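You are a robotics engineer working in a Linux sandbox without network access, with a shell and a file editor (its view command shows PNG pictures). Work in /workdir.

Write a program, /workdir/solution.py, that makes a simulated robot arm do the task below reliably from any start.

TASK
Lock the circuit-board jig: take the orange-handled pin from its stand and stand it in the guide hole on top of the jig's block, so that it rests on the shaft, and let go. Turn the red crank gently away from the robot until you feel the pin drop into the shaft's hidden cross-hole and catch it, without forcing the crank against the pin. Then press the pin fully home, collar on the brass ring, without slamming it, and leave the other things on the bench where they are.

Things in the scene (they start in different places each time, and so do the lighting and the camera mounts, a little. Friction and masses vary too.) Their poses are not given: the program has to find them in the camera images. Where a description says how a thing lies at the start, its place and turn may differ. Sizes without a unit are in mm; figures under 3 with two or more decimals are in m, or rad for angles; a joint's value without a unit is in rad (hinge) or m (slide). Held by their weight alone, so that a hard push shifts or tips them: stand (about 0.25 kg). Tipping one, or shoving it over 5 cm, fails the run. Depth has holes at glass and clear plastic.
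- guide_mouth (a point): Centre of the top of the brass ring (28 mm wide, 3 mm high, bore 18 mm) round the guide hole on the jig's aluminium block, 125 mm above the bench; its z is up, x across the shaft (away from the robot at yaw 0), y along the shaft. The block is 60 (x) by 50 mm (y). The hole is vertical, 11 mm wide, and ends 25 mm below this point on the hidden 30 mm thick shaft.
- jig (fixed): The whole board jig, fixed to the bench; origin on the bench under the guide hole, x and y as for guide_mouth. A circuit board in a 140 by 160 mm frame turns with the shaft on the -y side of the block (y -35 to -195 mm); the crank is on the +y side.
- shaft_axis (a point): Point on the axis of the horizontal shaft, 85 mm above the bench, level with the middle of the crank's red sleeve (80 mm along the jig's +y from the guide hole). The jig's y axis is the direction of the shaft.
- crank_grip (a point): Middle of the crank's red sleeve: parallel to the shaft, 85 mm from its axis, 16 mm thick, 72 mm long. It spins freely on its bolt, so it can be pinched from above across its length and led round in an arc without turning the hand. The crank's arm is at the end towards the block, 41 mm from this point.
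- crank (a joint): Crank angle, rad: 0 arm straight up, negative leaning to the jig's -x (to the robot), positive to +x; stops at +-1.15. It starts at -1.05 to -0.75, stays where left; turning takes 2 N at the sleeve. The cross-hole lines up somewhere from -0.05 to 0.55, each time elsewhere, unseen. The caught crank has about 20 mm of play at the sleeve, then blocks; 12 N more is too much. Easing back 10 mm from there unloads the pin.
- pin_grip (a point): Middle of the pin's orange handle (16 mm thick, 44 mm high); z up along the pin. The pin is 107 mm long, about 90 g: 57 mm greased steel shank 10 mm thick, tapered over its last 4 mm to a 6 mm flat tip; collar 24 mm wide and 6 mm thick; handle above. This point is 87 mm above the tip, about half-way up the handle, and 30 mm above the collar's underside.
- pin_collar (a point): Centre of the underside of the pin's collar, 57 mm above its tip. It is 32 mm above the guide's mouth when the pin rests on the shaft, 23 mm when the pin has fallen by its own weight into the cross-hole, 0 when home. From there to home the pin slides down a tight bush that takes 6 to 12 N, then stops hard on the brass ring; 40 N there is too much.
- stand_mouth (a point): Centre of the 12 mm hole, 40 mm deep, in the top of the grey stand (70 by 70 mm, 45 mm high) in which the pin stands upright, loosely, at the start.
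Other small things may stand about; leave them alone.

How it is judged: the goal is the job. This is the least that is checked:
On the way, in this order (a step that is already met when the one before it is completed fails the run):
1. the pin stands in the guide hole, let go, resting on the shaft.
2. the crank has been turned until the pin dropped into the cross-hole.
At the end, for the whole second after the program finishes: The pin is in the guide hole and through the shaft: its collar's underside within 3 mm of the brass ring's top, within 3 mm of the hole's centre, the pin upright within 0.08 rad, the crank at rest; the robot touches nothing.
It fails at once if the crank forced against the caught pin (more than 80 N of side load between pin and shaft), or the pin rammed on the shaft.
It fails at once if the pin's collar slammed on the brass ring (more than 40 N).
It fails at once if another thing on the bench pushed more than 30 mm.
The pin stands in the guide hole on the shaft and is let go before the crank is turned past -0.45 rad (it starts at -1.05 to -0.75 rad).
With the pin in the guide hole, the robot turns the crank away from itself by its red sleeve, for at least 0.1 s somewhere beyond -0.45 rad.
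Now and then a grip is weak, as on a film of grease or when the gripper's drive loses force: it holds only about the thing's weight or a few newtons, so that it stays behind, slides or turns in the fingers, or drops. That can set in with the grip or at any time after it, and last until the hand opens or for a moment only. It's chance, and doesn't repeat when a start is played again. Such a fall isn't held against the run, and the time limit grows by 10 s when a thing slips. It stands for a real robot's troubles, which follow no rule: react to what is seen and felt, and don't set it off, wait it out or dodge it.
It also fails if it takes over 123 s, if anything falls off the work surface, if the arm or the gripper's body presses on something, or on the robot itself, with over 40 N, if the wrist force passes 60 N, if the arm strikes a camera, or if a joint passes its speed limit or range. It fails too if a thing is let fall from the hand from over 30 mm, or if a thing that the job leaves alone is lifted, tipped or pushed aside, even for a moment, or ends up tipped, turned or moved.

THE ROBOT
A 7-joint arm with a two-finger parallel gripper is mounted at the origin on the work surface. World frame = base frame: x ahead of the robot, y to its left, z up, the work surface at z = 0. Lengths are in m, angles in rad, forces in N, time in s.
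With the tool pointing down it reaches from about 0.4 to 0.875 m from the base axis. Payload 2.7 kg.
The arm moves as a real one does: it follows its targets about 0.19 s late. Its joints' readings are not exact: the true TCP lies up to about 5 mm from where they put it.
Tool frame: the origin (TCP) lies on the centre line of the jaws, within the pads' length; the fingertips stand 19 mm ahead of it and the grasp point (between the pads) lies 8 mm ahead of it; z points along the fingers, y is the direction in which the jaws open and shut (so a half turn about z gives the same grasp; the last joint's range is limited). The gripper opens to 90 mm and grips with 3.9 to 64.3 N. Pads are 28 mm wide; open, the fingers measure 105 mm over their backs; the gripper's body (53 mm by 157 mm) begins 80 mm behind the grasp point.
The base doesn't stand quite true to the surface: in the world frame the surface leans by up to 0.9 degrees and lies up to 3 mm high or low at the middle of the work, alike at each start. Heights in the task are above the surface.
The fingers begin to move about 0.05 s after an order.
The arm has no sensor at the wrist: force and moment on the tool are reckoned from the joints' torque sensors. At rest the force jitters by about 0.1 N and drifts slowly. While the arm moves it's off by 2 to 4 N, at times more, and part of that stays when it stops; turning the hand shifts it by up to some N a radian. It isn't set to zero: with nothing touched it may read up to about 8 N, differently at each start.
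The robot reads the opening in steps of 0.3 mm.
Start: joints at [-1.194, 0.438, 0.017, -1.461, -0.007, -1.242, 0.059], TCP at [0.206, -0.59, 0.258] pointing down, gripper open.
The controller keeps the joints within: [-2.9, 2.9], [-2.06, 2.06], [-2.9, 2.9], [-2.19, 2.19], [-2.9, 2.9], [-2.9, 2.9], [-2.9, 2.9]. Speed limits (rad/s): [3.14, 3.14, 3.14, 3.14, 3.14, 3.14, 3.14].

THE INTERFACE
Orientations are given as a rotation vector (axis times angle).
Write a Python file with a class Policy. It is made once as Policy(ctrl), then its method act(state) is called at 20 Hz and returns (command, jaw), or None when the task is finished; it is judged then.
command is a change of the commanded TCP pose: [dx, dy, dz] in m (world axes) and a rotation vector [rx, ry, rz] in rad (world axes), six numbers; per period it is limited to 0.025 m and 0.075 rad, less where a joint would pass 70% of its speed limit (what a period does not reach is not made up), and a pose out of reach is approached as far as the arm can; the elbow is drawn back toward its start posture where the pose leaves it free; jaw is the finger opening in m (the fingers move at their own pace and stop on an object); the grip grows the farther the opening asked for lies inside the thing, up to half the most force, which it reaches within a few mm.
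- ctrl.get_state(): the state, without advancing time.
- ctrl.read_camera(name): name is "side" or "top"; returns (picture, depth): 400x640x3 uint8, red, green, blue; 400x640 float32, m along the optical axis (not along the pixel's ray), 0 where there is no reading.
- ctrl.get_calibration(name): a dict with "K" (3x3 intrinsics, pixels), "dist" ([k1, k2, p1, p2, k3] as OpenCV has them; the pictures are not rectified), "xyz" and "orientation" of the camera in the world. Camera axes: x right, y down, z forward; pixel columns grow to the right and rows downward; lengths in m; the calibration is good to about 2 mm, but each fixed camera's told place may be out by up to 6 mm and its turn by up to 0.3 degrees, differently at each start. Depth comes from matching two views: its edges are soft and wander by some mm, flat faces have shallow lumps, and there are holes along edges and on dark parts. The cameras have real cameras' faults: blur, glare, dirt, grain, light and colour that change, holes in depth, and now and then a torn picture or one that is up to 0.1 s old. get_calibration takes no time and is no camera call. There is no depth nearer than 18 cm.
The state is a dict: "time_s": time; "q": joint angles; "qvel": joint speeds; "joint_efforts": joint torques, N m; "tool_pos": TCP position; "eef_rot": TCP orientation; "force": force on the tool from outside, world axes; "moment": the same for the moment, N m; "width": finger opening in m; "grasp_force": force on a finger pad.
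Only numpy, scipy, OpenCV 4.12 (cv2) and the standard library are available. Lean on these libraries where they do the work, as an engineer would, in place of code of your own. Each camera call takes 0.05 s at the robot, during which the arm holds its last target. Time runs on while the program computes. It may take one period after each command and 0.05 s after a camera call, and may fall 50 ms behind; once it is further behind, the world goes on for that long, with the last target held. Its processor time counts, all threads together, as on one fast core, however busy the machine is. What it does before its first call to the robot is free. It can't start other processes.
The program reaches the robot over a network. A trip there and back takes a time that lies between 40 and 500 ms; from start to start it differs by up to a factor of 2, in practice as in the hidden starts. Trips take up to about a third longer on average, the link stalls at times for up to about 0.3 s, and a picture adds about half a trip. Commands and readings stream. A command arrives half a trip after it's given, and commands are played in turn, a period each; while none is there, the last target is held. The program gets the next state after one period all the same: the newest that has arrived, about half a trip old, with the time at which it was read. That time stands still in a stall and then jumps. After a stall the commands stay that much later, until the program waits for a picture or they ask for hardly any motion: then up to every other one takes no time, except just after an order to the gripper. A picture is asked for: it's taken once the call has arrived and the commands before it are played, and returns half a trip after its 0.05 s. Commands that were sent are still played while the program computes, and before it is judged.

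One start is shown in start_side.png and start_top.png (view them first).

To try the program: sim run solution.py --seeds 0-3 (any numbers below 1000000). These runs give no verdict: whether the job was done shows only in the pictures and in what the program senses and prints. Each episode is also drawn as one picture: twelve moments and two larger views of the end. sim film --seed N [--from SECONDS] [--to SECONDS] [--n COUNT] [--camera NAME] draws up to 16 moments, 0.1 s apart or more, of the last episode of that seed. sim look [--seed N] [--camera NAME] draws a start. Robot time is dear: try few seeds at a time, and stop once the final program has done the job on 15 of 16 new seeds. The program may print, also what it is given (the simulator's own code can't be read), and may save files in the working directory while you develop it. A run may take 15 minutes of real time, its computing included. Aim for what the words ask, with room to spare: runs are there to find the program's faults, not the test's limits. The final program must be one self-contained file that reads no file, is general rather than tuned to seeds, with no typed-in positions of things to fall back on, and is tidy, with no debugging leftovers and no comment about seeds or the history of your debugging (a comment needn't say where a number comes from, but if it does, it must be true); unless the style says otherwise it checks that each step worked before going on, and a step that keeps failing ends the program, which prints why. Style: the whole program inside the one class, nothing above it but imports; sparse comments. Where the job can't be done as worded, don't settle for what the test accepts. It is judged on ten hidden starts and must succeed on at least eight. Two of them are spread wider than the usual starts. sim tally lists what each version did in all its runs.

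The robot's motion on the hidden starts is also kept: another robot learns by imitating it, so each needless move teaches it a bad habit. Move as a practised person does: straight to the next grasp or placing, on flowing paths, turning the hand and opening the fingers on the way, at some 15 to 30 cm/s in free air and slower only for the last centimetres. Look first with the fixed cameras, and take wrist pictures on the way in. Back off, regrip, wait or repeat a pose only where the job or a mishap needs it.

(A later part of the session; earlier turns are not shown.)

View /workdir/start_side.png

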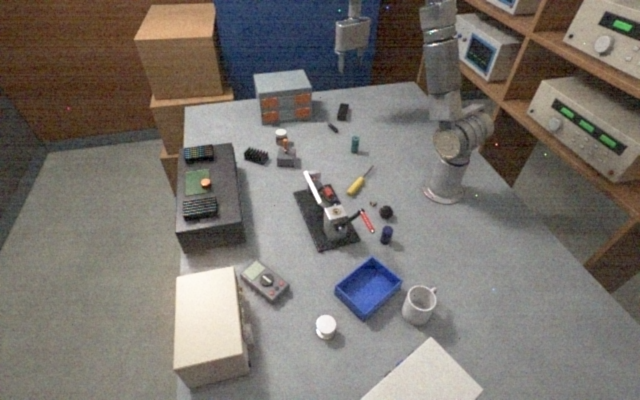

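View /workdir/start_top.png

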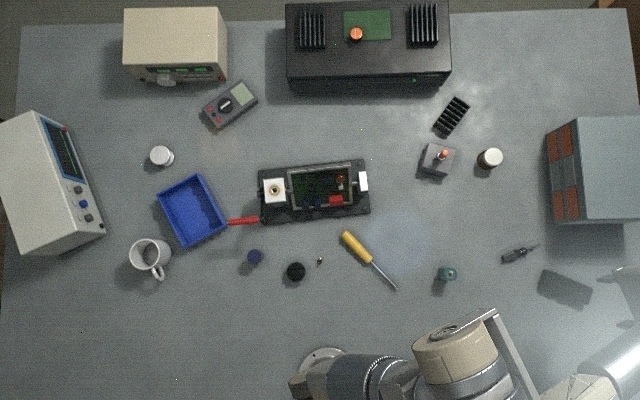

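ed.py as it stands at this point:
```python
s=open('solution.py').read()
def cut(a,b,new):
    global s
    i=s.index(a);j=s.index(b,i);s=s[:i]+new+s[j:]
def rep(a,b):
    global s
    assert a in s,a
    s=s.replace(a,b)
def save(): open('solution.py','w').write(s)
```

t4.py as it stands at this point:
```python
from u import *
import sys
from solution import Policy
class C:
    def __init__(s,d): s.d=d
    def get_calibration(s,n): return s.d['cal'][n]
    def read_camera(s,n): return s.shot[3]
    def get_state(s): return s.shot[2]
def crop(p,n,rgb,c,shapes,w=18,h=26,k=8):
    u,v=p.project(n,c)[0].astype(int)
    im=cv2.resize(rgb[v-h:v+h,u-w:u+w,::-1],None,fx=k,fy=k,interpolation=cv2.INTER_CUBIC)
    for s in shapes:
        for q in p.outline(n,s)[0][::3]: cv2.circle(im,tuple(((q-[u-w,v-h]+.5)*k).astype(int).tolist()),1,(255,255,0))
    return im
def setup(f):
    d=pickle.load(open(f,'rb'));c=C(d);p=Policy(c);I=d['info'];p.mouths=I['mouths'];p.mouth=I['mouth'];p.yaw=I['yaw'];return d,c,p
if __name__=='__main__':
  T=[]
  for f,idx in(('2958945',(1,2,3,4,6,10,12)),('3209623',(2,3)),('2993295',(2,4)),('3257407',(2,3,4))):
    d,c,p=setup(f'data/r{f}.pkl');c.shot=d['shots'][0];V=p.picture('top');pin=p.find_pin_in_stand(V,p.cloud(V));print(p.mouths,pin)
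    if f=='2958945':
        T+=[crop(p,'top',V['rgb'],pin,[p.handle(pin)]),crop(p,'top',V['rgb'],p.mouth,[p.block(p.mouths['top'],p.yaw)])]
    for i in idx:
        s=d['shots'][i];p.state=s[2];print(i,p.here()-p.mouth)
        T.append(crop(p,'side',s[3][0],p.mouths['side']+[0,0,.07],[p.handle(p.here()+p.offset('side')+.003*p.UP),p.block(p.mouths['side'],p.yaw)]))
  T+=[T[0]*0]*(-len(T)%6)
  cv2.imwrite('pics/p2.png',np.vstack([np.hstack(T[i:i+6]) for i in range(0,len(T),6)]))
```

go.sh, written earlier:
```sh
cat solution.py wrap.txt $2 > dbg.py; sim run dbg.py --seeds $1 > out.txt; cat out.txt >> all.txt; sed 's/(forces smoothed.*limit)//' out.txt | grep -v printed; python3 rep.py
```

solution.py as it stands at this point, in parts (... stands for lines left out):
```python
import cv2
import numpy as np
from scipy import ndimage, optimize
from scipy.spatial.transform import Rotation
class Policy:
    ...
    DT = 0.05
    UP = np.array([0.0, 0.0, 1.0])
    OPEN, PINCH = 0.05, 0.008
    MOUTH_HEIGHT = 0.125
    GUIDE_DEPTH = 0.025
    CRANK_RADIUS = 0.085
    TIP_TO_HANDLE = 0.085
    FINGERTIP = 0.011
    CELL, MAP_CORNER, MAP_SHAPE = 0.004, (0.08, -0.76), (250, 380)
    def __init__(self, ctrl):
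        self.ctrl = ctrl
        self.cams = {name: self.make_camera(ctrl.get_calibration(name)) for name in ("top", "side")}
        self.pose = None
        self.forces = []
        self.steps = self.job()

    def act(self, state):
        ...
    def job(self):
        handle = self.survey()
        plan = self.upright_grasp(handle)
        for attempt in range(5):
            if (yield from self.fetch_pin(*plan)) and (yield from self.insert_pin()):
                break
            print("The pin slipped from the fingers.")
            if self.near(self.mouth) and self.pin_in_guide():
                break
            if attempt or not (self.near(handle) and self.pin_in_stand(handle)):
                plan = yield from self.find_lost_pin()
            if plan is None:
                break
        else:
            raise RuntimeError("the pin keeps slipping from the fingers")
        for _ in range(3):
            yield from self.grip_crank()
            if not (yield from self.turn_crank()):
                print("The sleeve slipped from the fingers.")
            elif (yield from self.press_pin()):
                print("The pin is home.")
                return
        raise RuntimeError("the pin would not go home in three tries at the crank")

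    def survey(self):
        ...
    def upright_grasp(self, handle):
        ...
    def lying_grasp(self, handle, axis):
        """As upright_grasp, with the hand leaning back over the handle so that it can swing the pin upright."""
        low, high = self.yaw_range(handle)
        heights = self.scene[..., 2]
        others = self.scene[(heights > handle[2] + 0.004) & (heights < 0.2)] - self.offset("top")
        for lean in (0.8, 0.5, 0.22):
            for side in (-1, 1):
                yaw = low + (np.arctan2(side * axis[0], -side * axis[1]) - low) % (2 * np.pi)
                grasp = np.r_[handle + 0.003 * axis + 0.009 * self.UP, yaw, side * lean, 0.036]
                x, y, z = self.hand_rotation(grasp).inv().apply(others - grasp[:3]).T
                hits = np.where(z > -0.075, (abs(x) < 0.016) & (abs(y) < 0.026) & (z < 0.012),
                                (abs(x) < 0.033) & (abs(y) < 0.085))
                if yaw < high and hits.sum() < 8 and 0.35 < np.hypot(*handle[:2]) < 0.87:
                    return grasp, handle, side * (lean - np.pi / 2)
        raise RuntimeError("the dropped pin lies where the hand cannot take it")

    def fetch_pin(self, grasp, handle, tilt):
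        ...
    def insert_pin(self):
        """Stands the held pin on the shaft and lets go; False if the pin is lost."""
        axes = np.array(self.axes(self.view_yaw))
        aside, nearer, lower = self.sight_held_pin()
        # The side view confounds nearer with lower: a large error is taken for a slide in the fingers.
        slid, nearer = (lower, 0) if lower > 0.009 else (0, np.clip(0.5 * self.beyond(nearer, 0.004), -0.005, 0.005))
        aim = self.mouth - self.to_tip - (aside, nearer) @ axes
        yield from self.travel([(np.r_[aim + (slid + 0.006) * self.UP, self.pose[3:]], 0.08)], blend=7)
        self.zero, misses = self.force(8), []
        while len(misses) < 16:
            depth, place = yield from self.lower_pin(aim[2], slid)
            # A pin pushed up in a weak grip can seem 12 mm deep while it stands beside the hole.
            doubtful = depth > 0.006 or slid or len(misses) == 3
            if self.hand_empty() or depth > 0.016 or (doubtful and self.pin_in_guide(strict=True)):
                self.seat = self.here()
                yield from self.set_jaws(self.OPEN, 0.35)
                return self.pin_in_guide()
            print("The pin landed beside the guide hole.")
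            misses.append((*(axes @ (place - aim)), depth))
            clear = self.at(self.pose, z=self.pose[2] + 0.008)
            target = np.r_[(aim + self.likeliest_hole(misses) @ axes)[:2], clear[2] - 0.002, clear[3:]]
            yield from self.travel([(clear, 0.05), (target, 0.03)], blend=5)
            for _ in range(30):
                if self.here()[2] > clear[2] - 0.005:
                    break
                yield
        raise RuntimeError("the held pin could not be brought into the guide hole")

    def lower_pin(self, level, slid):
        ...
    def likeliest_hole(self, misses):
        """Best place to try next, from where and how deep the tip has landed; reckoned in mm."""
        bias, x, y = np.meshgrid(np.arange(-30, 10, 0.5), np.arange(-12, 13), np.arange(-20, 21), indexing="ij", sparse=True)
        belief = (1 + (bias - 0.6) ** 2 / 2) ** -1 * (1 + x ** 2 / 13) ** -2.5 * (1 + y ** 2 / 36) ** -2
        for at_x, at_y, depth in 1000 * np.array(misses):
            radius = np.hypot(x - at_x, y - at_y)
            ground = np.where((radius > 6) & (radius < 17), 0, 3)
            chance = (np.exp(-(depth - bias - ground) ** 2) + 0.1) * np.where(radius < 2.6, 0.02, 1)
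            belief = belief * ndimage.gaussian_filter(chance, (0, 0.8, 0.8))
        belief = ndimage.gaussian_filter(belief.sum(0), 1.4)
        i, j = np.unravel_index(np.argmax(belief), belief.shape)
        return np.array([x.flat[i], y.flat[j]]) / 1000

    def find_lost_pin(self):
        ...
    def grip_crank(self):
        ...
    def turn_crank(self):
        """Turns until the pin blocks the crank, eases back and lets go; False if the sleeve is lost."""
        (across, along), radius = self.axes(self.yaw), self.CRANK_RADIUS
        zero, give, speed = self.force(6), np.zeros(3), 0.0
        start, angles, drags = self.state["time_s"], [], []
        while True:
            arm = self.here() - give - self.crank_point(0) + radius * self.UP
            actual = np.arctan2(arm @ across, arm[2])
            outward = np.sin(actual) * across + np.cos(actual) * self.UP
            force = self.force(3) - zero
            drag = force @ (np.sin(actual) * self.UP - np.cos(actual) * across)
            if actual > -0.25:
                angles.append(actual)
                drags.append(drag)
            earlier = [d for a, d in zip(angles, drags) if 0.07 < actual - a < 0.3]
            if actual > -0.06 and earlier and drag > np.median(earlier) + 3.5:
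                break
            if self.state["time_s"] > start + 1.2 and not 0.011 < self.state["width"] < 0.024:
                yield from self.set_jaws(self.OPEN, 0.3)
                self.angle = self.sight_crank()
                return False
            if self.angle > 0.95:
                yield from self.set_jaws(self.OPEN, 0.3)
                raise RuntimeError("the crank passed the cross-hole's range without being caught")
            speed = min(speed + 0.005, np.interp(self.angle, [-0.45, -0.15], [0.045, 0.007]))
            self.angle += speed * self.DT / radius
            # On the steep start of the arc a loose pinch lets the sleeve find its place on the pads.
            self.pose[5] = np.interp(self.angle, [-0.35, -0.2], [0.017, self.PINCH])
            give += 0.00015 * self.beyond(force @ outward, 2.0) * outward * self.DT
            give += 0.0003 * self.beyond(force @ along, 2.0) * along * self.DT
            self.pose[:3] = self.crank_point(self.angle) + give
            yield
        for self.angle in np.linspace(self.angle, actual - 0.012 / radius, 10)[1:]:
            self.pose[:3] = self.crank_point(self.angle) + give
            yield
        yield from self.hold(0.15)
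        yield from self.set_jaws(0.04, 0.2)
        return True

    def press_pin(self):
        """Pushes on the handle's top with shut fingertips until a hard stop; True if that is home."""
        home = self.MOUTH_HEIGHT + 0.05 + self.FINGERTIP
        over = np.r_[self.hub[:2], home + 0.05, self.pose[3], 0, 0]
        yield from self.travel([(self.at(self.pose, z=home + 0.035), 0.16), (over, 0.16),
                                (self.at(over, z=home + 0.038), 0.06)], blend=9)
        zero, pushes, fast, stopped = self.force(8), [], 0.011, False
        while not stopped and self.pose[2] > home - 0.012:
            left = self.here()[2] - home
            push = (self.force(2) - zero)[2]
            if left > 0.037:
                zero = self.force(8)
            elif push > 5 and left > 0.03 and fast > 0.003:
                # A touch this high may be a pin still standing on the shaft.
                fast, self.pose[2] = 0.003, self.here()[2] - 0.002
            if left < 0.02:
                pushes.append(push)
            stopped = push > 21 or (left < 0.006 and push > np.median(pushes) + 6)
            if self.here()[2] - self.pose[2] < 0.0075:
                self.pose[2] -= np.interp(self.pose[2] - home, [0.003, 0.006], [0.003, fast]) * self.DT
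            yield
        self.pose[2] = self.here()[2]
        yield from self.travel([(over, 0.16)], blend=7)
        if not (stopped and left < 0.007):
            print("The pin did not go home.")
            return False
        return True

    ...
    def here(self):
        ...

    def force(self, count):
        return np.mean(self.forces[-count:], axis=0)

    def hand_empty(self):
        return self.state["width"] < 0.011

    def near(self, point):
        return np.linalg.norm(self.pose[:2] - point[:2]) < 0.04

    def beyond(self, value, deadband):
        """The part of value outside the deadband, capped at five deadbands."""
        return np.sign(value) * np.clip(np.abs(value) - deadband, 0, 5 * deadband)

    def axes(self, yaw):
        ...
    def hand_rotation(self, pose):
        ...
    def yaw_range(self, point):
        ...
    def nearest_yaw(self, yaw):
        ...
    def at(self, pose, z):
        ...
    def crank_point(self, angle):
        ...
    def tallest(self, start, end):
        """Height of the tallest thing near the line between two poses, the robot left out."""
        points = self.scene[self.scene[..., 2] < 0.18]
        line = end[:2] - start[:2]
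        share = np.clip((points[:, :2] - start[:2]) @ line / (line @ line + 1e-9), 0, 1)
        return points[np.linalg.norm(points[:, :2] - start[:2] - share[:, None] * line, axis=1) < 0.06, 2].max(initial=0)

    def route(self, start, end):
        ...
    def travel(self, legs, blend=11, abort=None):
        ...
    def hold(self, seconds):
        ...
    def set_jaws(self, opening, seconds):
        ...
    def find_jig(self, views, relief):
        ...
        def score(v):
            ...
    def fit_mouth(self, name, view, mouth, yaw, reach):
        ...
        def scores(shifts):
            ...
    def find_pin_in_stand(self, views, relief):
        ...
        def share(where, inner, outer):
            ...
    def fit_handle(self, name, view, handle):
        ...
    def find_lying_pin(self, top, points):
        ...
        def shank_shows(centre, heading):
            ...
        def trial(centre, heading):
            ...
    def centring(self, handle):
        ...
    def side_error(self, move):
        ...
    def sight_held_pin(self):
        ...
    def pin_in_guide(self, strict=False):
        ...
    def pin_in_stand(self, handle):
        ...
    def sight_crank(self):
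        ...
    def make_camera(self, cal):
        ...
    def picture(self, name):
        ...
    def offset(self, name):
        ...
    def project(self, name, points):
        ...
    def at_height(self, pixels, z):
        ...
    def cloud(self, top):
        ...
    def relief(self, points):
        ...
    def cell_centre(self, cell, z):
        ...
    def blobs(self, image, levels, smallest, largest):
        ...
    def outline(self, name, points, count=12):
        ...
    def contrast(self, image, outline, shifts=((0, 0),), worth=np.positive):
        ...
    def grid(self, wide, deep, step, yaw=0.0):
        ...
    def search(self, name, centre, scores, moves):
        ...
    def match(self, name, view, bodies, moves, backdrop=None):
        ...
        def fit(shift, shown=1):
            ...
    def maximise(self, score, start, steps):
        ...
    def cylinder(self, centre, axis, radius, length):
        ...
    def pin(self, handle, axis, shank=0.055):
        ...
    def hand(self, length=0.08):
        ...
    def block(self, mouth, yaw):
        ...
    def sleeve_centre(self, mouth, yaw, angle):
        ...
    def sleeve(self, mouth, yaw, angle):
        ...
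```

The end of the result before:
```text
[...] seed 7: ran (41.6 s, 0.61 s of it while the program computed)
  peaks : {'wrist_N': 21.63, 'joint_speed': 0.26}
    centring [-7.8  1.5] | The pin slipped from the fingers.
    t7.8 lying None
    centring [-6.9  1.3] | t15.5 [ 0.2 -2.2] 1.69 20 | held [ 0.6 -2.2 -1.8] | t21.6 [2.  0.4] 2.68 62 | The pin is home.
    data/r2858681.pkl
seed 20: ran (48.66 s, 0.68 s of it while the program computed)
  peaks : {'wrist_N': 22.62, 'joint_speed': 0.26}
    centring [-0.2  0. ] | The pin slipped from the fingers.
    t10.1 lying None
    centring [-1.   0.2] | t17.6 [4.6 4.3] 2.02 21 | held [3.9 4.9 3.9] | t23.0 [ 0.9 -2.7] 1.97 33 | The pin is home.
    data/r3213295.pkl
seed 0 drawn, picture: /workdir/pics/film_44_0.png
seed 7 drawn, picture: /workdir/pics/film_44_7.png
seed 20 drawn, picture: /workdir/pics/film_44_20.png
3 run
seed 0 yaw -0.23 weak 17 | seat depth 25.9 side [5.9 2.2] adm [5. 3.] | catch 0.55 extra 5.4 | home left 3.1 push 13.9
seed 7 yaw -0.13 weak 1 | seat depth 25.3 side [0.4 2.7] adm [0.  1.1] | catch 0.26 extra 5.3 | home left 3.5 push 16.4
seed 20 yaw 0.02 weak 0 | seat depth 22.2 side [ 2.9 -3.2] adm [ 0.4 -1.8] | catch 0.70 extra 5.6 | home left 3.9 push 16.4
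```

```bash
cd /workdir; python3 - <<'E'
from ed import *
rep("if attempt or not (self.near(handle) and self.pin_in_stand(handle)):","if attempt > 1 or not (self.near(handle, 0.15) and self.pin_in_stand(handle)):")
rep('''def near(self, point):
        return np.linalg.norm(self.pose[:2] - point[:2]) < 0.04''','''def near(self, point, within=0.04):
        return np.linalg.norm(self.pose[:2] - point[:2]) < within''')
save()
E
sed -i 's/>.002)/>.012)/; s/>.255/>.268/' drop.txt; bash go.sh 0,6,7 drop.txt
```

```text
seed 0: ran (82.03 s, 0.92 s of it while the program computed)
  peaks : {'wrist_N': 25.87, 'joint_speed': 0.5}
    centring [-2.9  0.8] | The pin slipped from the fingers.
    t8.3 lying (array([ 0.5156, -0.2618,  0.012 ]), array([-0.3816,  0.9243,  0.    ]))
    t9.2 lying (array([ 0.5156, -0.2618,  0.012 ]), array([-0.3816,  0.9243,  0.    ]))
    plan (array([ 0.5144, -0.2591,  0.021 ,  0.3915, -0.5   ,  0.036 ]), array([ 0.5156, -0.2618,  0.012 ]), 1.0707963267948966)
    t16.4 [1.9 1.7] 2.54 69 | held [1.4 2.1 1.8] | The pin landed beside the guide hole.
    The pin landed beside the guide hole.
    The pin landed beside the guide hole.
    t26.5 [ -9.4 -19.9] 2.00 74 | The pin landed beside the guide hole.
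    The pin landed beside the guide hole.
    The pin landed beside the guide hole.
    The pin landed beside the guide hole.
    The pin landed beside the guide hole.
    The pin landed beside the guide hole.
    The pin landed beside the guide hole.
    The pin landed beside the guide hole.
    The pin landed beside the guide hole.
    The pin landed beside the guide hole.
    The pin landed beside the guide hole.
    t56.8 [-1.1  1.5] 2.35 61 | The pin is home.
    data/r3066041.pkl
seed 6: ran (18.32 s, 0.76 s of it while the program computed)
  peaks : {'wrist_N': 1.73, 'joint_speed': 0.23}
    centring [ 3.4 -0.3] | The pin slipped from the fingers.
    t11.9 lying None
    t15.5 lying (array([0.6419, 0.2525, 0.012 ]), array([ 0.8106, -0.5856,  0.    ]))
    t16.7 lying (array([0.6424, 0.2519, 0.012 ]), array([ 0.8198, -0.5726,  0.    ]))
    Stopped: the dropped pin lies where the hand cannot take it
    data/r3261417.pkl
seed 7: ran (46.69 s, 0.72 s of it while the program computed)
  peaks : {'wrist_N': 23.97, 'joint_speed': 0.43}
    centring [-7.1  1.3] | The pin slipped from the fingers.
    t8.2 lying (array([ 0.5141, -0.3001,  0.012 ]), array([-0.0892,  0.996 ,  0.    ]))
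    t9.0 lying (array([ 0.514, -0.3  ,  0.012]), array([-0.0908,  0.9959,  0.    ]))
    plan (array([ 0.5138, -0.2971,  0.021 ,  0.0909, -0.22  ,  0.036 ]), array([ 0.514, -0.3  ,  0.012]), 1.3507963267948966)
    t16.1 [-0.4 -5.4] 2.51 64 | held [ 0.7 -5.4 -4.5] | The pin landed beside the guide hole.
    The pin landed beside the guide hole.
    t25.5 [1.8 2.7] 3.02 77 | The pin is home.
    data/r2858681.pkl
seed 0 drawn, picture: /workdir/pics/film_47_0.png
seed 6 drawn, picture: /workdir/pics/film_47_6.png
seed 7 drawn, picture: /workdir/pics/film_47_7.png
3 run
seed 0 yaw -0.23 weak 2 | seat depth 18.7 side [5.  5.2] adm [ -3.  -10.5] | catch 0.58 extra 5.1 | home left 3.1 push 17.6
seed 6 yaw -0.02 weak 1
seed 7 yaw -0.13 weak 2 | seat depth 20.3 side [0.6 0.8] adm [-0.7 -4. ] | catch 0.26 extra 4.8 | home left 3.4 push 15.7
```

```bash
cd /workdir; sim film --seed 7 --from 9 --to 29 --n 16; python3 - <<'E'
from t4 import *
import itertools
for f in(3066041,2858681):
    d,c,p=setup(f'data/r{f}.pkl')
    for k,g in itertools.groupby(d['log'],key=lambda l:l[0]):
        g=list(g);F=np.array([l[1]['force'] for l in g])-d['log'][0][1]['force']
        if k.endswith('lower_pin'):
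            p.state=g[-1][1];print(((g[0][2][:2]-p.mouth[:2])*1e3).round(1),((p.here()-p.mouth)*1e3).round(1),'%.1f'%(g[-1][3]['depth']*1e3))
        elif 'insert' not in k: print('   ',k,len(g),abs(F).max(0).round(0))
E
```

```text
picture: /workdir/pics/part_0_7.png
    fetch_pin/travel 46 [4. 4. 3.]
    fetch_pin/hold 3 [4. 2. 1.]
    fetch_pin/travel 16 [4. 2. 2.]
    fetch_pin/set_jaws 4 [4. 2. 1.]
    fetch_pin/set_jaws/hold 5 [3. 2. 1.]
    fetch_pin/travel 47 [6. 4. 4.]
    fetch_pin/hold 4 [5. 3. 2.]
    fetch_pin/travel 47 [4. 3. 5.]
    fetch_pin/set_jaws 4 [ 8. 11.  8.]
    fetch_pin/set_jaws/hold 5 [ 7. 12.  8.]
    fetch_pin/travel 74 [ 7. 14.  8.]
    fetch_pin/hold 4 [3. 4. 6.]
[-3.7 -8.3] [-3.6 -8.3 84.7] 3.3
[-2.9 -5.4] [-2.8 -5.7 84.7] 3.3
[ -4.5 -11.2] [ -3.  -12.3  87.1] 0.9
[-6.1 -5.6] [-5.8 -4.8 84.6] 3.4
[-1.4 -3.8] [-0.5 -4.1 84.7] 3.3
[-3.1 -2.3] [-3.3 -2.7 84.7] 3.3
[-1.2 -6.9] [-0.5 -8.1 87.6] 0.4
[-6.3 -6.6] [-6.8 -6.8 87.5] 0.5
[-1.9 -1.6] [-1.4 -1.6 84.7] 3.3
[ -7.6 -22.8] [ -7.1 -25.   84.7] 3.3
[-3.8 -1. ] [-3.5 -0.5 84.7] 3.3
[ -8.6 -22.6] [ -7.8 -24.8  84.7] 3.3
[-5.3 -2.7] [-4.9 -2.  84.6] 3.4
[ -8.6 -22.6] [ -7.8 -24.7  84.8] 3.2
[ -8.3 -21.6] [ -7.1 -20.4  69.3] 18.7
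    grip_crank/travel 46 [6. 6. 7.]
    grip_crank/set_jaws 4 [5. 1. 2.]
    grip_crank/set_jaws/hold 3 [5. 1. 2.]
    turn_crank 243 [6. 7. 7.]
    turn_crank/hold 3 [1. 6. 7.]
    turn_crank/set_jaws 4 [5. 8. 6.]
    press_pin/travel 31 [8. 7. 2.]
    press_pin 123 [ 6.  3. 18.]
    press_pin/travel 12 [ 3.  3. 26.]
     1 [ 6.  2. 24.]
    fetch_pin/travel 47 [3. 2. 2.]
    fetch_pin/hold 3 [2. 2. 1.]
    fetch_pin/travel 16 [1. 3. 1.]
    fetch_pin/set_jaws 4 [1. 1. 2.]
    fetch_pin/set_jaws/hold 5 [1. 1. 3.]
    fetch_pin/travel 46 [2. 5. 3.]
    fetch_pin/hold 4 [2. 2. 2.]
    fetch_pin/travel 42 [2. 3. 2.]
    fetch_pin/set_jaws 4 [2. 2. 1.]
    fetch_pin/set_jaws/hold 5 [3. 3. 0.]
    fetch_pin/travel 72 [4. 6. 4.]
    fetch_pin/hold 4 [1. 6. 2.]
[-2.2 -8.1] [-2.1 -8.4 86. ] 2.0
[-1.5 -4.1] [-0.6 -4.4 87.2] 0.8
[ -3. -12.] [ -2.5 -12.2  67.7] 20.3
    grip_crank/travel 52 [2. 6. 6.]
    grip_crank/set_jaws 4 [1. 1. 2.]
    grip_crank/set_jaws/hold 3 [1. 2. 0.]
    turn_crank 167 [7. 8. 6.]
    turn_crank/hold 3 [7. 6. 5.]
    turn_crank/set_jaws 4 [4. 4. 4.]
    press_pin/travel 29 [5. 2. 2.]
    press_pin 115 [ 2.  4. 18.]
    press_pin/travel 12 [ 2.  2. 23.]
     1 [ 2.  2. 20.]
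```

View /workdir/pics/part_0_7.png

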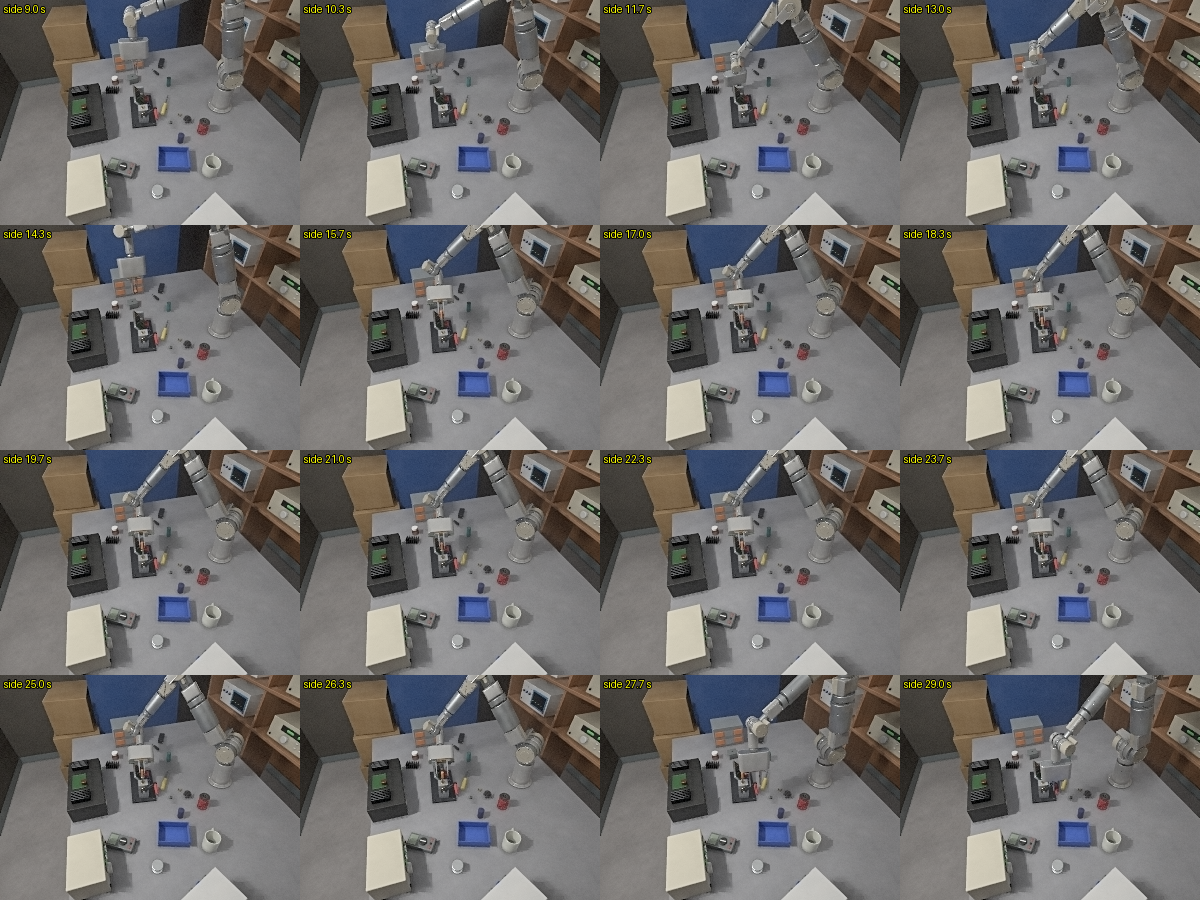

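```bash
cd /workdir; python3 - <<'E'
from ed import *
rep('''                    return grasp, handle, side * (lean - np.pi / 2)''','''                    # Resting on collar and tip, the pin already points a little downwards.
                    return grasp, handle, side * (lean + 0.09 - np.pi / 2)''')
rep("(aim + self.likeliest_hole(misses) @ axes)[:2]","(aim + self.likeliest_hole(misses) @ axes - drift)[:2]")
rep("            clear = self.at(self.pose, z=self.pose[2] + 0.008)\n","            drift = 0.6 * (place - self.pose[:3])\n            clear = self.at(self.pose, z=self.pose[2] + 0.008)\n")
rep("(1 + y ** 2 / 36) ** -2","(1 + y ** 2 / 36) ** -1.7")
rep('''            if actual > -0.25:
''','''            under_way = self.state["time_s"] > start + 1.2
            if under_way and actual > -0.25:
''')
rep('if self.state["time_s"] > start + 1.2 and not',"if under_way and not")
rep("if actual > -0.06 and earlier and drag > np.median(earlier) + 3.5:","if actual > -0.06 and (drag > 9.5 or (earlier and drag > np.median(earlier) + 3.5)):")
rep("            drag = force @ (np.sin(actual) * self.UP - np.cos(actual) * across)\n","            drag = force @ backward\n")
rep("            force = self.force(3) - zero\n","            backward = np.sin(actual) * self.UP - np.cos(actual) * across\n            force = self.force(3) - zero\n")
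rep('''        yield from self.set_jaws(0.04, 0.2)
''','''        yield from self.set_jaws(0.04, 0.2)
        extra = np.max((self.forces - zero) @ backward) - np.median(earlier or 0)
        print(f"The pin caught the crank at {actual:.2f} rad, loaded with {extra:.1f} N at the sleeve.")
''')
rep('''        return points[np.linalg.norm(points[:, :2] - start[:2] - share[:, None] * line, axis=1) < 0.06, 2].max(initial=0)''','''        heights = points[np.linalg.norm(points[:, :2] - start[:2] - share[:, None] * line, axis=1) < 0.06, 2]
        return np.median(np.sort(np.r_[0, heights])[-20:])''')
rep('''            print("The pin did not go home.")
            return False
        return True''','''            print("The pin did not go home.")
            return False
        print(f"The pin is home: hard stop {1000 * left:+.1f} mm from the nominal height.")
        return True''')
rep('''                print("The pin is home.")
''','')
rep("        self.pose = None\n        self.forces = []\n","        self.pose, self.forces = None, []\n")
rep("        self.zero, misses = self.force(8), []\n","        self.zero, misses = self.force(8), []\n")
save()
E
sed -n 1,330p solution.py; awk 'length>120' solution.py; wc -l solution.py
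```

```text
import cv2
import numpy as np
from scipy import ndimage, optimize
from scipy.spatial.transform import Rotation


class Policy:
    """Stands the pin in the jig's guide, cranks until the pin catches, and presses it home.

    A pose is [x, y, z of the grasp point, yaw of the jaw axis, tilt about that axis, opening].
    The steps are generators that set self.pose and yield once a period.
    """

    DT = 0.05
    UP = np.array([0.0, 0.0, 1.0])
    OPEN, PINCH = 0.05, 0.008
    MOUTH_HEIGHT = 0.125
    GUIDE_DEPTH = 0.025
    CRANK_RADIUS = 0.085
    TIP_TO_HANDLE = 0.085
    FINGERTIP = 0.011
    CELL, MAP_CORNER, MAP_SHAPE = 0.004, (0.08, -0.76), (250, 380)

    def __init__(self, ctrl):
        self.ctrl = ctrl
        self.cams = {name: self.make_camera(ctrl.get_calibration(name)) for name in ("top", "side")}
        self.pose, self.forces = None, []
        self.steps = self.job()

    def act(self, state):
        self.state = state
        self.forces = self.forces[-19:] + [np.array(state["force"])]
        if self.pose is None:
            self.sent = np.array(state["tool_pos"]), Rotation.from_rotvec(state["eef_rot"])
            across = self.sent[1].apply([0, -1, 0])
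            self.pose = np.r_[self.here(), np.arctan2(across[1], across[0]), 0, state["width"]]
        try:
            next(self.steps)
        except StopIteration:
            return None
        except RuntimeError as reason:
            print("Stopped:", reason)
            return None
        rot = self.hand_rotation(self.pose)
        pos = self.pose[:3] - rot.apply([0, 0, 0.008])
        command = np.r_[pos - self.sent[0], (rot * self.sent[1].inv()).as_rotvec()]
        self.sent = pos, rot
        return command, float(self.pose[5])

    # The job

    def job(self):
        handle = self.survey()
        plan = self.upright_grasp(handle)
        for attempt in range(5):
            if (yield from self.fetch_pin(*plan)) and (yield from self.insert_pin()):
                break
            print("The pin slipped from the fingers.")
            if self.near(self.mouth) and self.pin_in_guide():
                break
            if attempt > 1 or not (self.near(handle, 0.15) and self.pin_in_stand(handle)):
                plan = yield from self.find_lost_pin()
            if plan is None:
                break
        else:
            raise RuntimeError("the pin keeps slipping from the fingers")
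        for _ in range(3):
            yield from self.grip_crank()
            if not (yield from self.turn_crank()):
                print("The sleeve slipped from the fingers.")
            elif (yield from self.press_pin()):
                return
        raise RuntimeError("the pin would not go home in three tries at the crank")

    def survey(self):
        for _ in range(5):
            views = {name: self.picture(name) for name in self.cams}
            points = self.cloud(views["top"])
            relief = self.relief(points)
            jig = self.find_jig(views, relief)
            if jig is None:
                continue
            self.mouths, self.yaw, self.angle = jig
            self.mouth = self.seat = (self.mouths["top"] + self.mouths["side"]) / 2
            pin = self.find_pin_in_stand(views, relief)
            if pin is not None:
                break
        else:
            raise RuntimeError("the cameras do not show the " + ("jig" if jig is None else "pin"))
        self.first_views, self.scene, self.lookout = views, points, self.pose.copy()
        # With this yaw the side camera sees the handle between the fingers.
        sight = self.cams["side"]["pos"] - self.mouth
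        self.view_yaw = np.arctan2(-sight[0], sight[1])
        return pin

    def upright_grasp(self, handle):
        """Returns the grasp pose, the handle's centre and the hand's tilt that holds the pin upright."""
        point = handle - 0.003 * self.UP
        return np.r_[point, np.clip(self.view_yaw, *self.yaw_range(point)), 0, self.OPEN], handle, 0.0

    def lying_grasp(self, handle, axis):
        """As upright_grasp, with the hand leaning back over the handle so that it can swing the pin upright."""
        low, high = self.yaw_range(handle)
        heights = self.scene[..., 2]
        others = self.scene[(heights > handle[2] + 0.004) & (heights < 0.2)] - self.offset("top")
        for lean in (0.8, 0.5, 0.22):
            for side in (-1, 1):
                yaw = low + (np.arctan2(side * axis[0], -side * axis[1]) - low) % (2 * np.pi)
                grasp = np.r_[handle + 0.003 * axis + 0.009 * self.UP, yaw, side * lean, 0.036]
                x, y, z = self.hand_rotation(grasp).inv().apply(others - grasp[:3]).T
                hits = np.where(z > -0.075, (abs(x) < 0.016) & (abs(y) < 0.026) & (z < 0.012),
                                (abs(x) < 0.033) & (abs(y) < 0.085))
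                if yaw < high and hits.sum() < 8 and 0.35 < np.hypot(*handle[:2]) < 0.87:
                    # Resting on collar and tip, the pin already points a little downwards.
                    return grasp, handle, side * (lean + 0.09 - np.pi / 2)
        raise RuntimeError("the dropped pin lies where the hand cannot take it")

    def fetch_pin(self, grasp, handle, tilt):
        """Picks the pin up and brings it over the guide; False if it is lost on the way."""
        above = self.at(grasp, z=max(grasp[2] + 0.07, self.tallest(self.pose, grasp) + 0.055))
        legs = self.route(self.pose, above) + [(self.at(grasp, z=grasp[2] + 0.025), 0.2)]
        if not tilt:
            # Closing off-centre would rock the stand and leave the pin askew in the fingers.
            yield from self.travel(legs)
            yield from self.hold(0.15)
            shift = self.centring(handle)
            legs, grasp, handle = [], np.r_[grasp[:3] + shift, grasp[3:5], 0.036], handle + shift
        yield from self.travel(legs + [(grasp, 0.07)], blend=9)
        yield from self.set_jaws(self.PINCH, 0.45)
        hover = np.r_[self.mouth, self.view_yaw + np.pi * (tilt < 0), tilt, self.PINCH]
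        turn = self.hand_rotation(hover) * self.hand_rotation(grasp).inv()
        self.to_tip = turn.apply(handle - grasp[:3]) - self.TIP_TO_HANDLE * self.UP
        hover[:3] += 0.04 * self.UP - self.to_tip
        lifted = self.at(self.pose, z=hover[2] + 0.025)
        legs = [(self.at(self.pose, z=grasp[2] + 0.045), 0.12), (lifted, 0.25)]
        legs += self.route(lifted, self.at(hover, z=hover[2] + 0.03)) + [(hover, 0.12)]
        yield from self.travel(legs, abort=self.hand_empty)
        yield from self.hold(0.2)
        return not self.hand_empty()

    def insert_pin(self):
        """Stands the held pin on the shaft and lets go; False if the pin is lost."""
        axes = np.array(self.axes(self.view_yaw))
        aside, nearer, lower = self.sight_held_pin()
        # The side view confounds nearer with lower: a large error is taken for a slide in the fingers.
        slid, nearer = (lower, 0) if lower > 0.009 else (0, np.clip(0.5 * self.beyond(nearer, 0.004), -0.005, 0.005))
        aim = self.mouth - self.to_tip - (aside, nearer) @ axes
        yield from self.travel([(np.r_[aim + (slid + 0.006) * self.UP, self.pose[3:]], 0.08)], blend=7)
        self.zero, misses = self.force(8), []
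        while len(misses) < 16:
            depth, place = yield from self.lower_pin(aim[2], slid)
            # A pin pushed up in a weak grip can seem 12 mm deep while it stands beside the hole.
            doubtful = depth > 0.006 or slid or len(misses) == 3
            if self.hand_empty() or depth > 0.016 or (doubtful and self.pin_in_guide(strict=True)):
                self.seat = self.here()
                yield from self.set_jaws(self.OPEN, 0.35)
                return self.pin_in_guide()
            print("The pin landed beside the guide hole.")
            misses.append((*(axes @ (place - aim)), depth))
            drift = 0.6 * (place - self.pose[:3])
            clear = self.at(self.pose, z=self.pose[2] + 0.008)
            target = np.r_[(aim + self.likeliest_hole(misses) @ axes - drift)[:2], clear[2] - 0.002, clear[3:]]
            yield from self.travel([(clear, 0.05), (target, 0.03)], blend=5)
            for _ in range(30):
                if self.here()[2] > clear[2] - 0.005:
                    break
                yield
        raise RuntimeError("the held pin could not be brought into the guide hole")

    def lower_pin(self, level, slid):
        """Lowers the pin, giving way sideways, until it rests; returns the depth below level and where it touched."""
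        place, blocked = self.here(), 0.0
        for _ in range(round(15 / self.DT)):
            depth = level - self.here()[2]
            force = self.force(2) - self.zero
            if force[2] > 4.5:
                blocked += self.DT
                if blocked > 1.5 or not 0.005 < depth < self.GUIDE_DEPTH - 0.006 - slid:
                    break
                self.pose[2] = max(self.pose[2], self.here()[2] - 0.0005)
            else:
                place = self.here()
                self.pose[2] -= self.DT * np.interp(level + slid - self.pose[2], [-0.002, 0.002, 0.007, 0.009, 0.019, 0.023],
                                                    [0.011, 0.006, 0.006, 0.013, 0.013, 0.004])
            if self.pose[2] < level - self.GUIDE_DEPTH - 0.012 or self.hand_empty():
                break
            if depth + slid > 0.003:
                self.pose[:2] += 0.0005 * self.beyond(force[:2], 1.5) * self.DT
            elif depth + slid < -0.002 and np.ptp(self.forces[-12:], axis=0)[2] < 3.5:
                self.zero = self.force(12)
            yield
        self.pose[2] = self.here()[2]
        return depth, place

    def likeliest_hole(self, misses):
        """Best place to try next, from where and how deep the tip has landed; reckoned in mm."""
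        bias, x, y = np.meshgrid(np.arange(-30, 10, 0.5), np.arange(-12, 13), np.arange(-20, 21), indexing="ij", sparse=True)
        belief = (1 + (bias - 0.6) ** 2 / 2) ** -1 * (1 + x ** 2 / 13) ** -2.5 * (1 + y ** 2 / 36) ** -1.7
        for at_x, at_y, depth in 1000 * np.array(misses):
            radius = np.hypot(x - at_x, y - at_y)
            ground = np.where((radius > 6) & (radius < 17), 0, 3)
            chance = (np.exp(-(depth - bias - ground) ** 2) + 0.1) * np.where(radius < 2.6, 0.02, 1)
            belief = belief * ndimage.gaussian_filter(chance, (0, 0.8, 0.8))
        belief = ndimage.gaussian_filter(belief.sum(0), 1.4)
        i, j = np.unravel_index(np.argmax(belief), belief.shape)
        return np.array([x.flat[i], y.flat[j]]) / 1000

    def find_lost_pin(self):
        """Looks until the pin is seen at rest, drawing the arm aside if need be.

        Returns a grasp for it, or None if it stands in the guide.
        """
        last, retreats = None, [(self.pose + self.lookout) / 2, self.lookout]
        for _ in range(15):
            views = {name: self.picture(name) for name in self.cams}
            points = self.cloud(views["top"])
            lying = self.find_lying_pin(views["top"], points)
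            if lying and last and np.linalg.norm(lying[0] - last[0]) < 0.002:
                return self.lying_grasp(*lying)
            last = lying
            if lying:
                continue
            handle = self.find_pin_in_stand(views, self.relief(points))
            if handle is not None:
                return self.upright_grasp(handle)
            heights = points[np.linalg.norm(points[..., :2] - self.mouths["top"][:2], axis=2) < 0.018, 2]
            if np.sum((heights > 0.15) & (heights < 0.215)) > 15 and not self.near(self.mouth):
                return None
            if retreats:
                clear = self.at(self.pose, z=max(self.pose[2], 0.245))
                yield from self.travel([(clear, 0.15)] + self.route(clear, self.at(retreats.pop(0), z=clear[2])))
                yield from self.hold(0.2)
        raise RuntimeError("the dropped pin is nowhere seen at rest")

    def grip_crank(self):
        across, along = self.axes(self.view_yaw)
        self.hub = self.mouth + across * np.clip((self.seat - self.mouth) @ across, -0.012, 0.012)
        grasp = np.r_[self.crank_point(self.angle), self.nearest_yaw(self.yaw), 0, 0.045]
        legs = [(self.at(grasp, z=grasp[2] + 0.05), 0.2), (grasp, 0.11)]
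        if self.near(self.hub):
            legs.insert(0, (np.r_[self.pose[:3] + 0.04 * along + 0.012 * self.UP, self.pose[3:]], 0.16))
        else:
            clear = self.at(self.pose, z=max(self.pose[2], 0.21))
            legs = [(clear, 0.16)] + self.route(clear, self.at(grasp, z=clear[2])) + legs[1:]
        yield from self.travel(legs)
        yield from self.set_jaws(0.017, 0.35)

    def turn_crank(self):
        """Turns until the pin blocks the crank, eases back and lets go; False if the sleeve is lost."""
        (across, along), radius = self.axes(self.yaw), self.CRANK_RADIUS
        zero, give, speed = self.force(6), np.zeros(3), 0.0
        start, angles, drags = self.state["time_s"], [], []
        while True:
            arm = self.here() - give - self.crank_point(0) + radius * self.UP
            actual = np.arctan2(arm @ across, arm[2])
            outward = np.sin(actual) * across + np.cos(actual) * self.UP
            backward = np.sin(actual) * self.UP - np.cos(actual) * across
            force = self.force(3) - zero
            drag = force @ backward
            under_way = self.state["time_s"] > start + 1.2
            if under_way and actual > -0.25:
                angles.append(actual)
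                drags.append(drag)
            earlier = [d for a, d in zip(angles, drags) if 0.07 < actual - a < 0.3]
            if actual > -0.06 and (drag > 9.5 or (earlier and drag > np.median(earlier) + 3.5)):
                break
            if under_way and not 0.011 < self.state["width"] < 0.024:
                yield from self.set_jaws(self.OPEN, 0.3)
                self.angle = self.sight_crank()
                return False
            if self.angle > 0.95:
                yield from self.set_jaws(self.OPEN, 0.3)
                raise RuntimeError("the crank passed the cross-hole's range without being caught")
            speed = min(speed + 0.005, np.interp(self.angle, [-0.45, -0.15], [0.045, 0.007]))
            self.angle += speed * self.DT / radius
            # On the steep start of the arc a loose pinch lets the sleeve find its place on the pads.
            self.pose[5] = np.interp(self.angle, [-0.35, -0.2], [0.017, self.PINCH])
            give += 0.00015 * self.beyond(force @ outward, 2.0) * outward * self.DT
            give += 0.0003 * self.beyond(force @ along, 2.0) * along * self.DT
            self.pose[:3] = self.crank_point(self.angle) + give
            yield
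        for self.angle in np.linspace(self.angle, actual - 0.012 / radius, 10)[1:]:
            self.pose[:3] = self.crank_point(self.angle) + give
            yield
        yield from self.hold(0.15)
        yield from self.set_jaws(0.04, 0.2)
        extra = np.max((self.forces - zero) @ backward) - np.median(earlier or 0)
        print(f"The pin caught the crank at {actual:.2f} rad, loaded with {extra:.1f} N at the sleeve.")
        return True

    def press_pin(self):
        """Pushes on the handle's top with shut fingertips until a hard stop; True if that is home."""
        home = self.MOUTH_HEIGHT + 0.05 + self.FINGERTIP
        over = np.r_[self.hub[:2], home + 0.05, self.pose[3], 0, 0]
        yield from self.travel([(self.at(self.pose, z=home + 0.035), 0.16), (over, 0.16),
                                (self.at(over, z=home + 0.038), 0.06)], blend=9)
        zero, pushes, fast, stopped = self.force(8), [], 0.011, False
        while not stopped and self.pose[2] > home - 0.012:
            left = self.here()[2] - home
            push = (self.force(2) - zero)[2]
            if left > 0.037:
                zero = self.force(8)
            elif push > 5 and left > 0.03 and fast > 0.003:
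                # A touch this high may be a pin still standing on the shaft.
                fast, self.pose[2] = 0.003, self.here()[2] - 0.002
            if left < 0.02:
                pushes.append(push)
            stopped = push > 21 or (left < 0.006 and push > np.median(pushes) + 6)
            if self.here()[2] - self.pose[2] < 0.0075:
                self.pose[2] -= np.interp(self.pose[2] - home, [0.003, 0.006], [0.003, fast]) * self.DT
            yield
        self.pose[2] = self.here()[2]
        yield from self.travel([(over, 0.16)], blend=7)
        if not (stopped and left < 0.007):
            print("The pin did not go home.")
            return False
        print(f"The pin is home: hard stop {1000 * left:+.1f} mm from the nominal height.")
        return True

    # Motion and touch

    def here(self):
        return self.state["tool_pos"] + Rotation.from_rotvec(self.state["eef_rot"]).apply([0, 0, 0.008])

    def force(self, count):
        return np.mean(self.forces[-count:], axis=0)

    def hand_empty(self):
        return self.state["width"] < 0.011

                self.pose[2] -= self.DT * np.interp(level + slid - self.pose[2], [-0.002, 0.002, 0.007, 0.009, 0.019, 0.023],
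        bias, x, y = np.meshgrid(np.arange(-30, 10, 0.5), np.arange(-12, 13), np.arange(-20, 21), indexing="ij", sparse=True)
        path = [np.convolve(np.interp(ticks, times, part), window / window.sum(), "valid") for part in np.transpose(poses)]
        patch = cv2.getRectSubPix(views["top"]["light"], (7, 7), tuple(self.project("top", rough + self.offset("top"))[0]))
            move, score, warmth = self.match("top", top, self.pin(centre, self.axes(heading)[0]), np.zeros((1, 3)), before)
        _, centre, heading = max((trial(centre, heading + turn) for turn in np.linspace(-0.14, 0.14, 9)), key=lambda f: f[0])
        scores = sum(self.contrast(dark, self.outline("side", finger), shifts).clip(0) ** 2 for finger in self.hand(0.03)[:2])
        now, before = (self.fit_handle("side", view, handle)[1] for view in (self.picture("side"), self.first_views["side"]))
                   key=lambda a: self.contrast(red, self.outline("side", self.sleeve(self.mouths["side"], self.yaw, a)))[0])
                                     cv2.COLOR_RGB2YCrCb).reshape(-1, 3) - [0.0, 128, 128] for v in (view, backdrop or view))
        return np.array([mouth + i * across + j * along - 0.003 * self.UP for i in (-0.03, 0.03) for j in (-0.025, 0.025)])
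        return mouth + 0.08 * along - 0.04 * self.UP + self.CRANK_RADIUS * (np.sin(angle) * across + np.cos(angle) * self.UP)
730 solution.py
```

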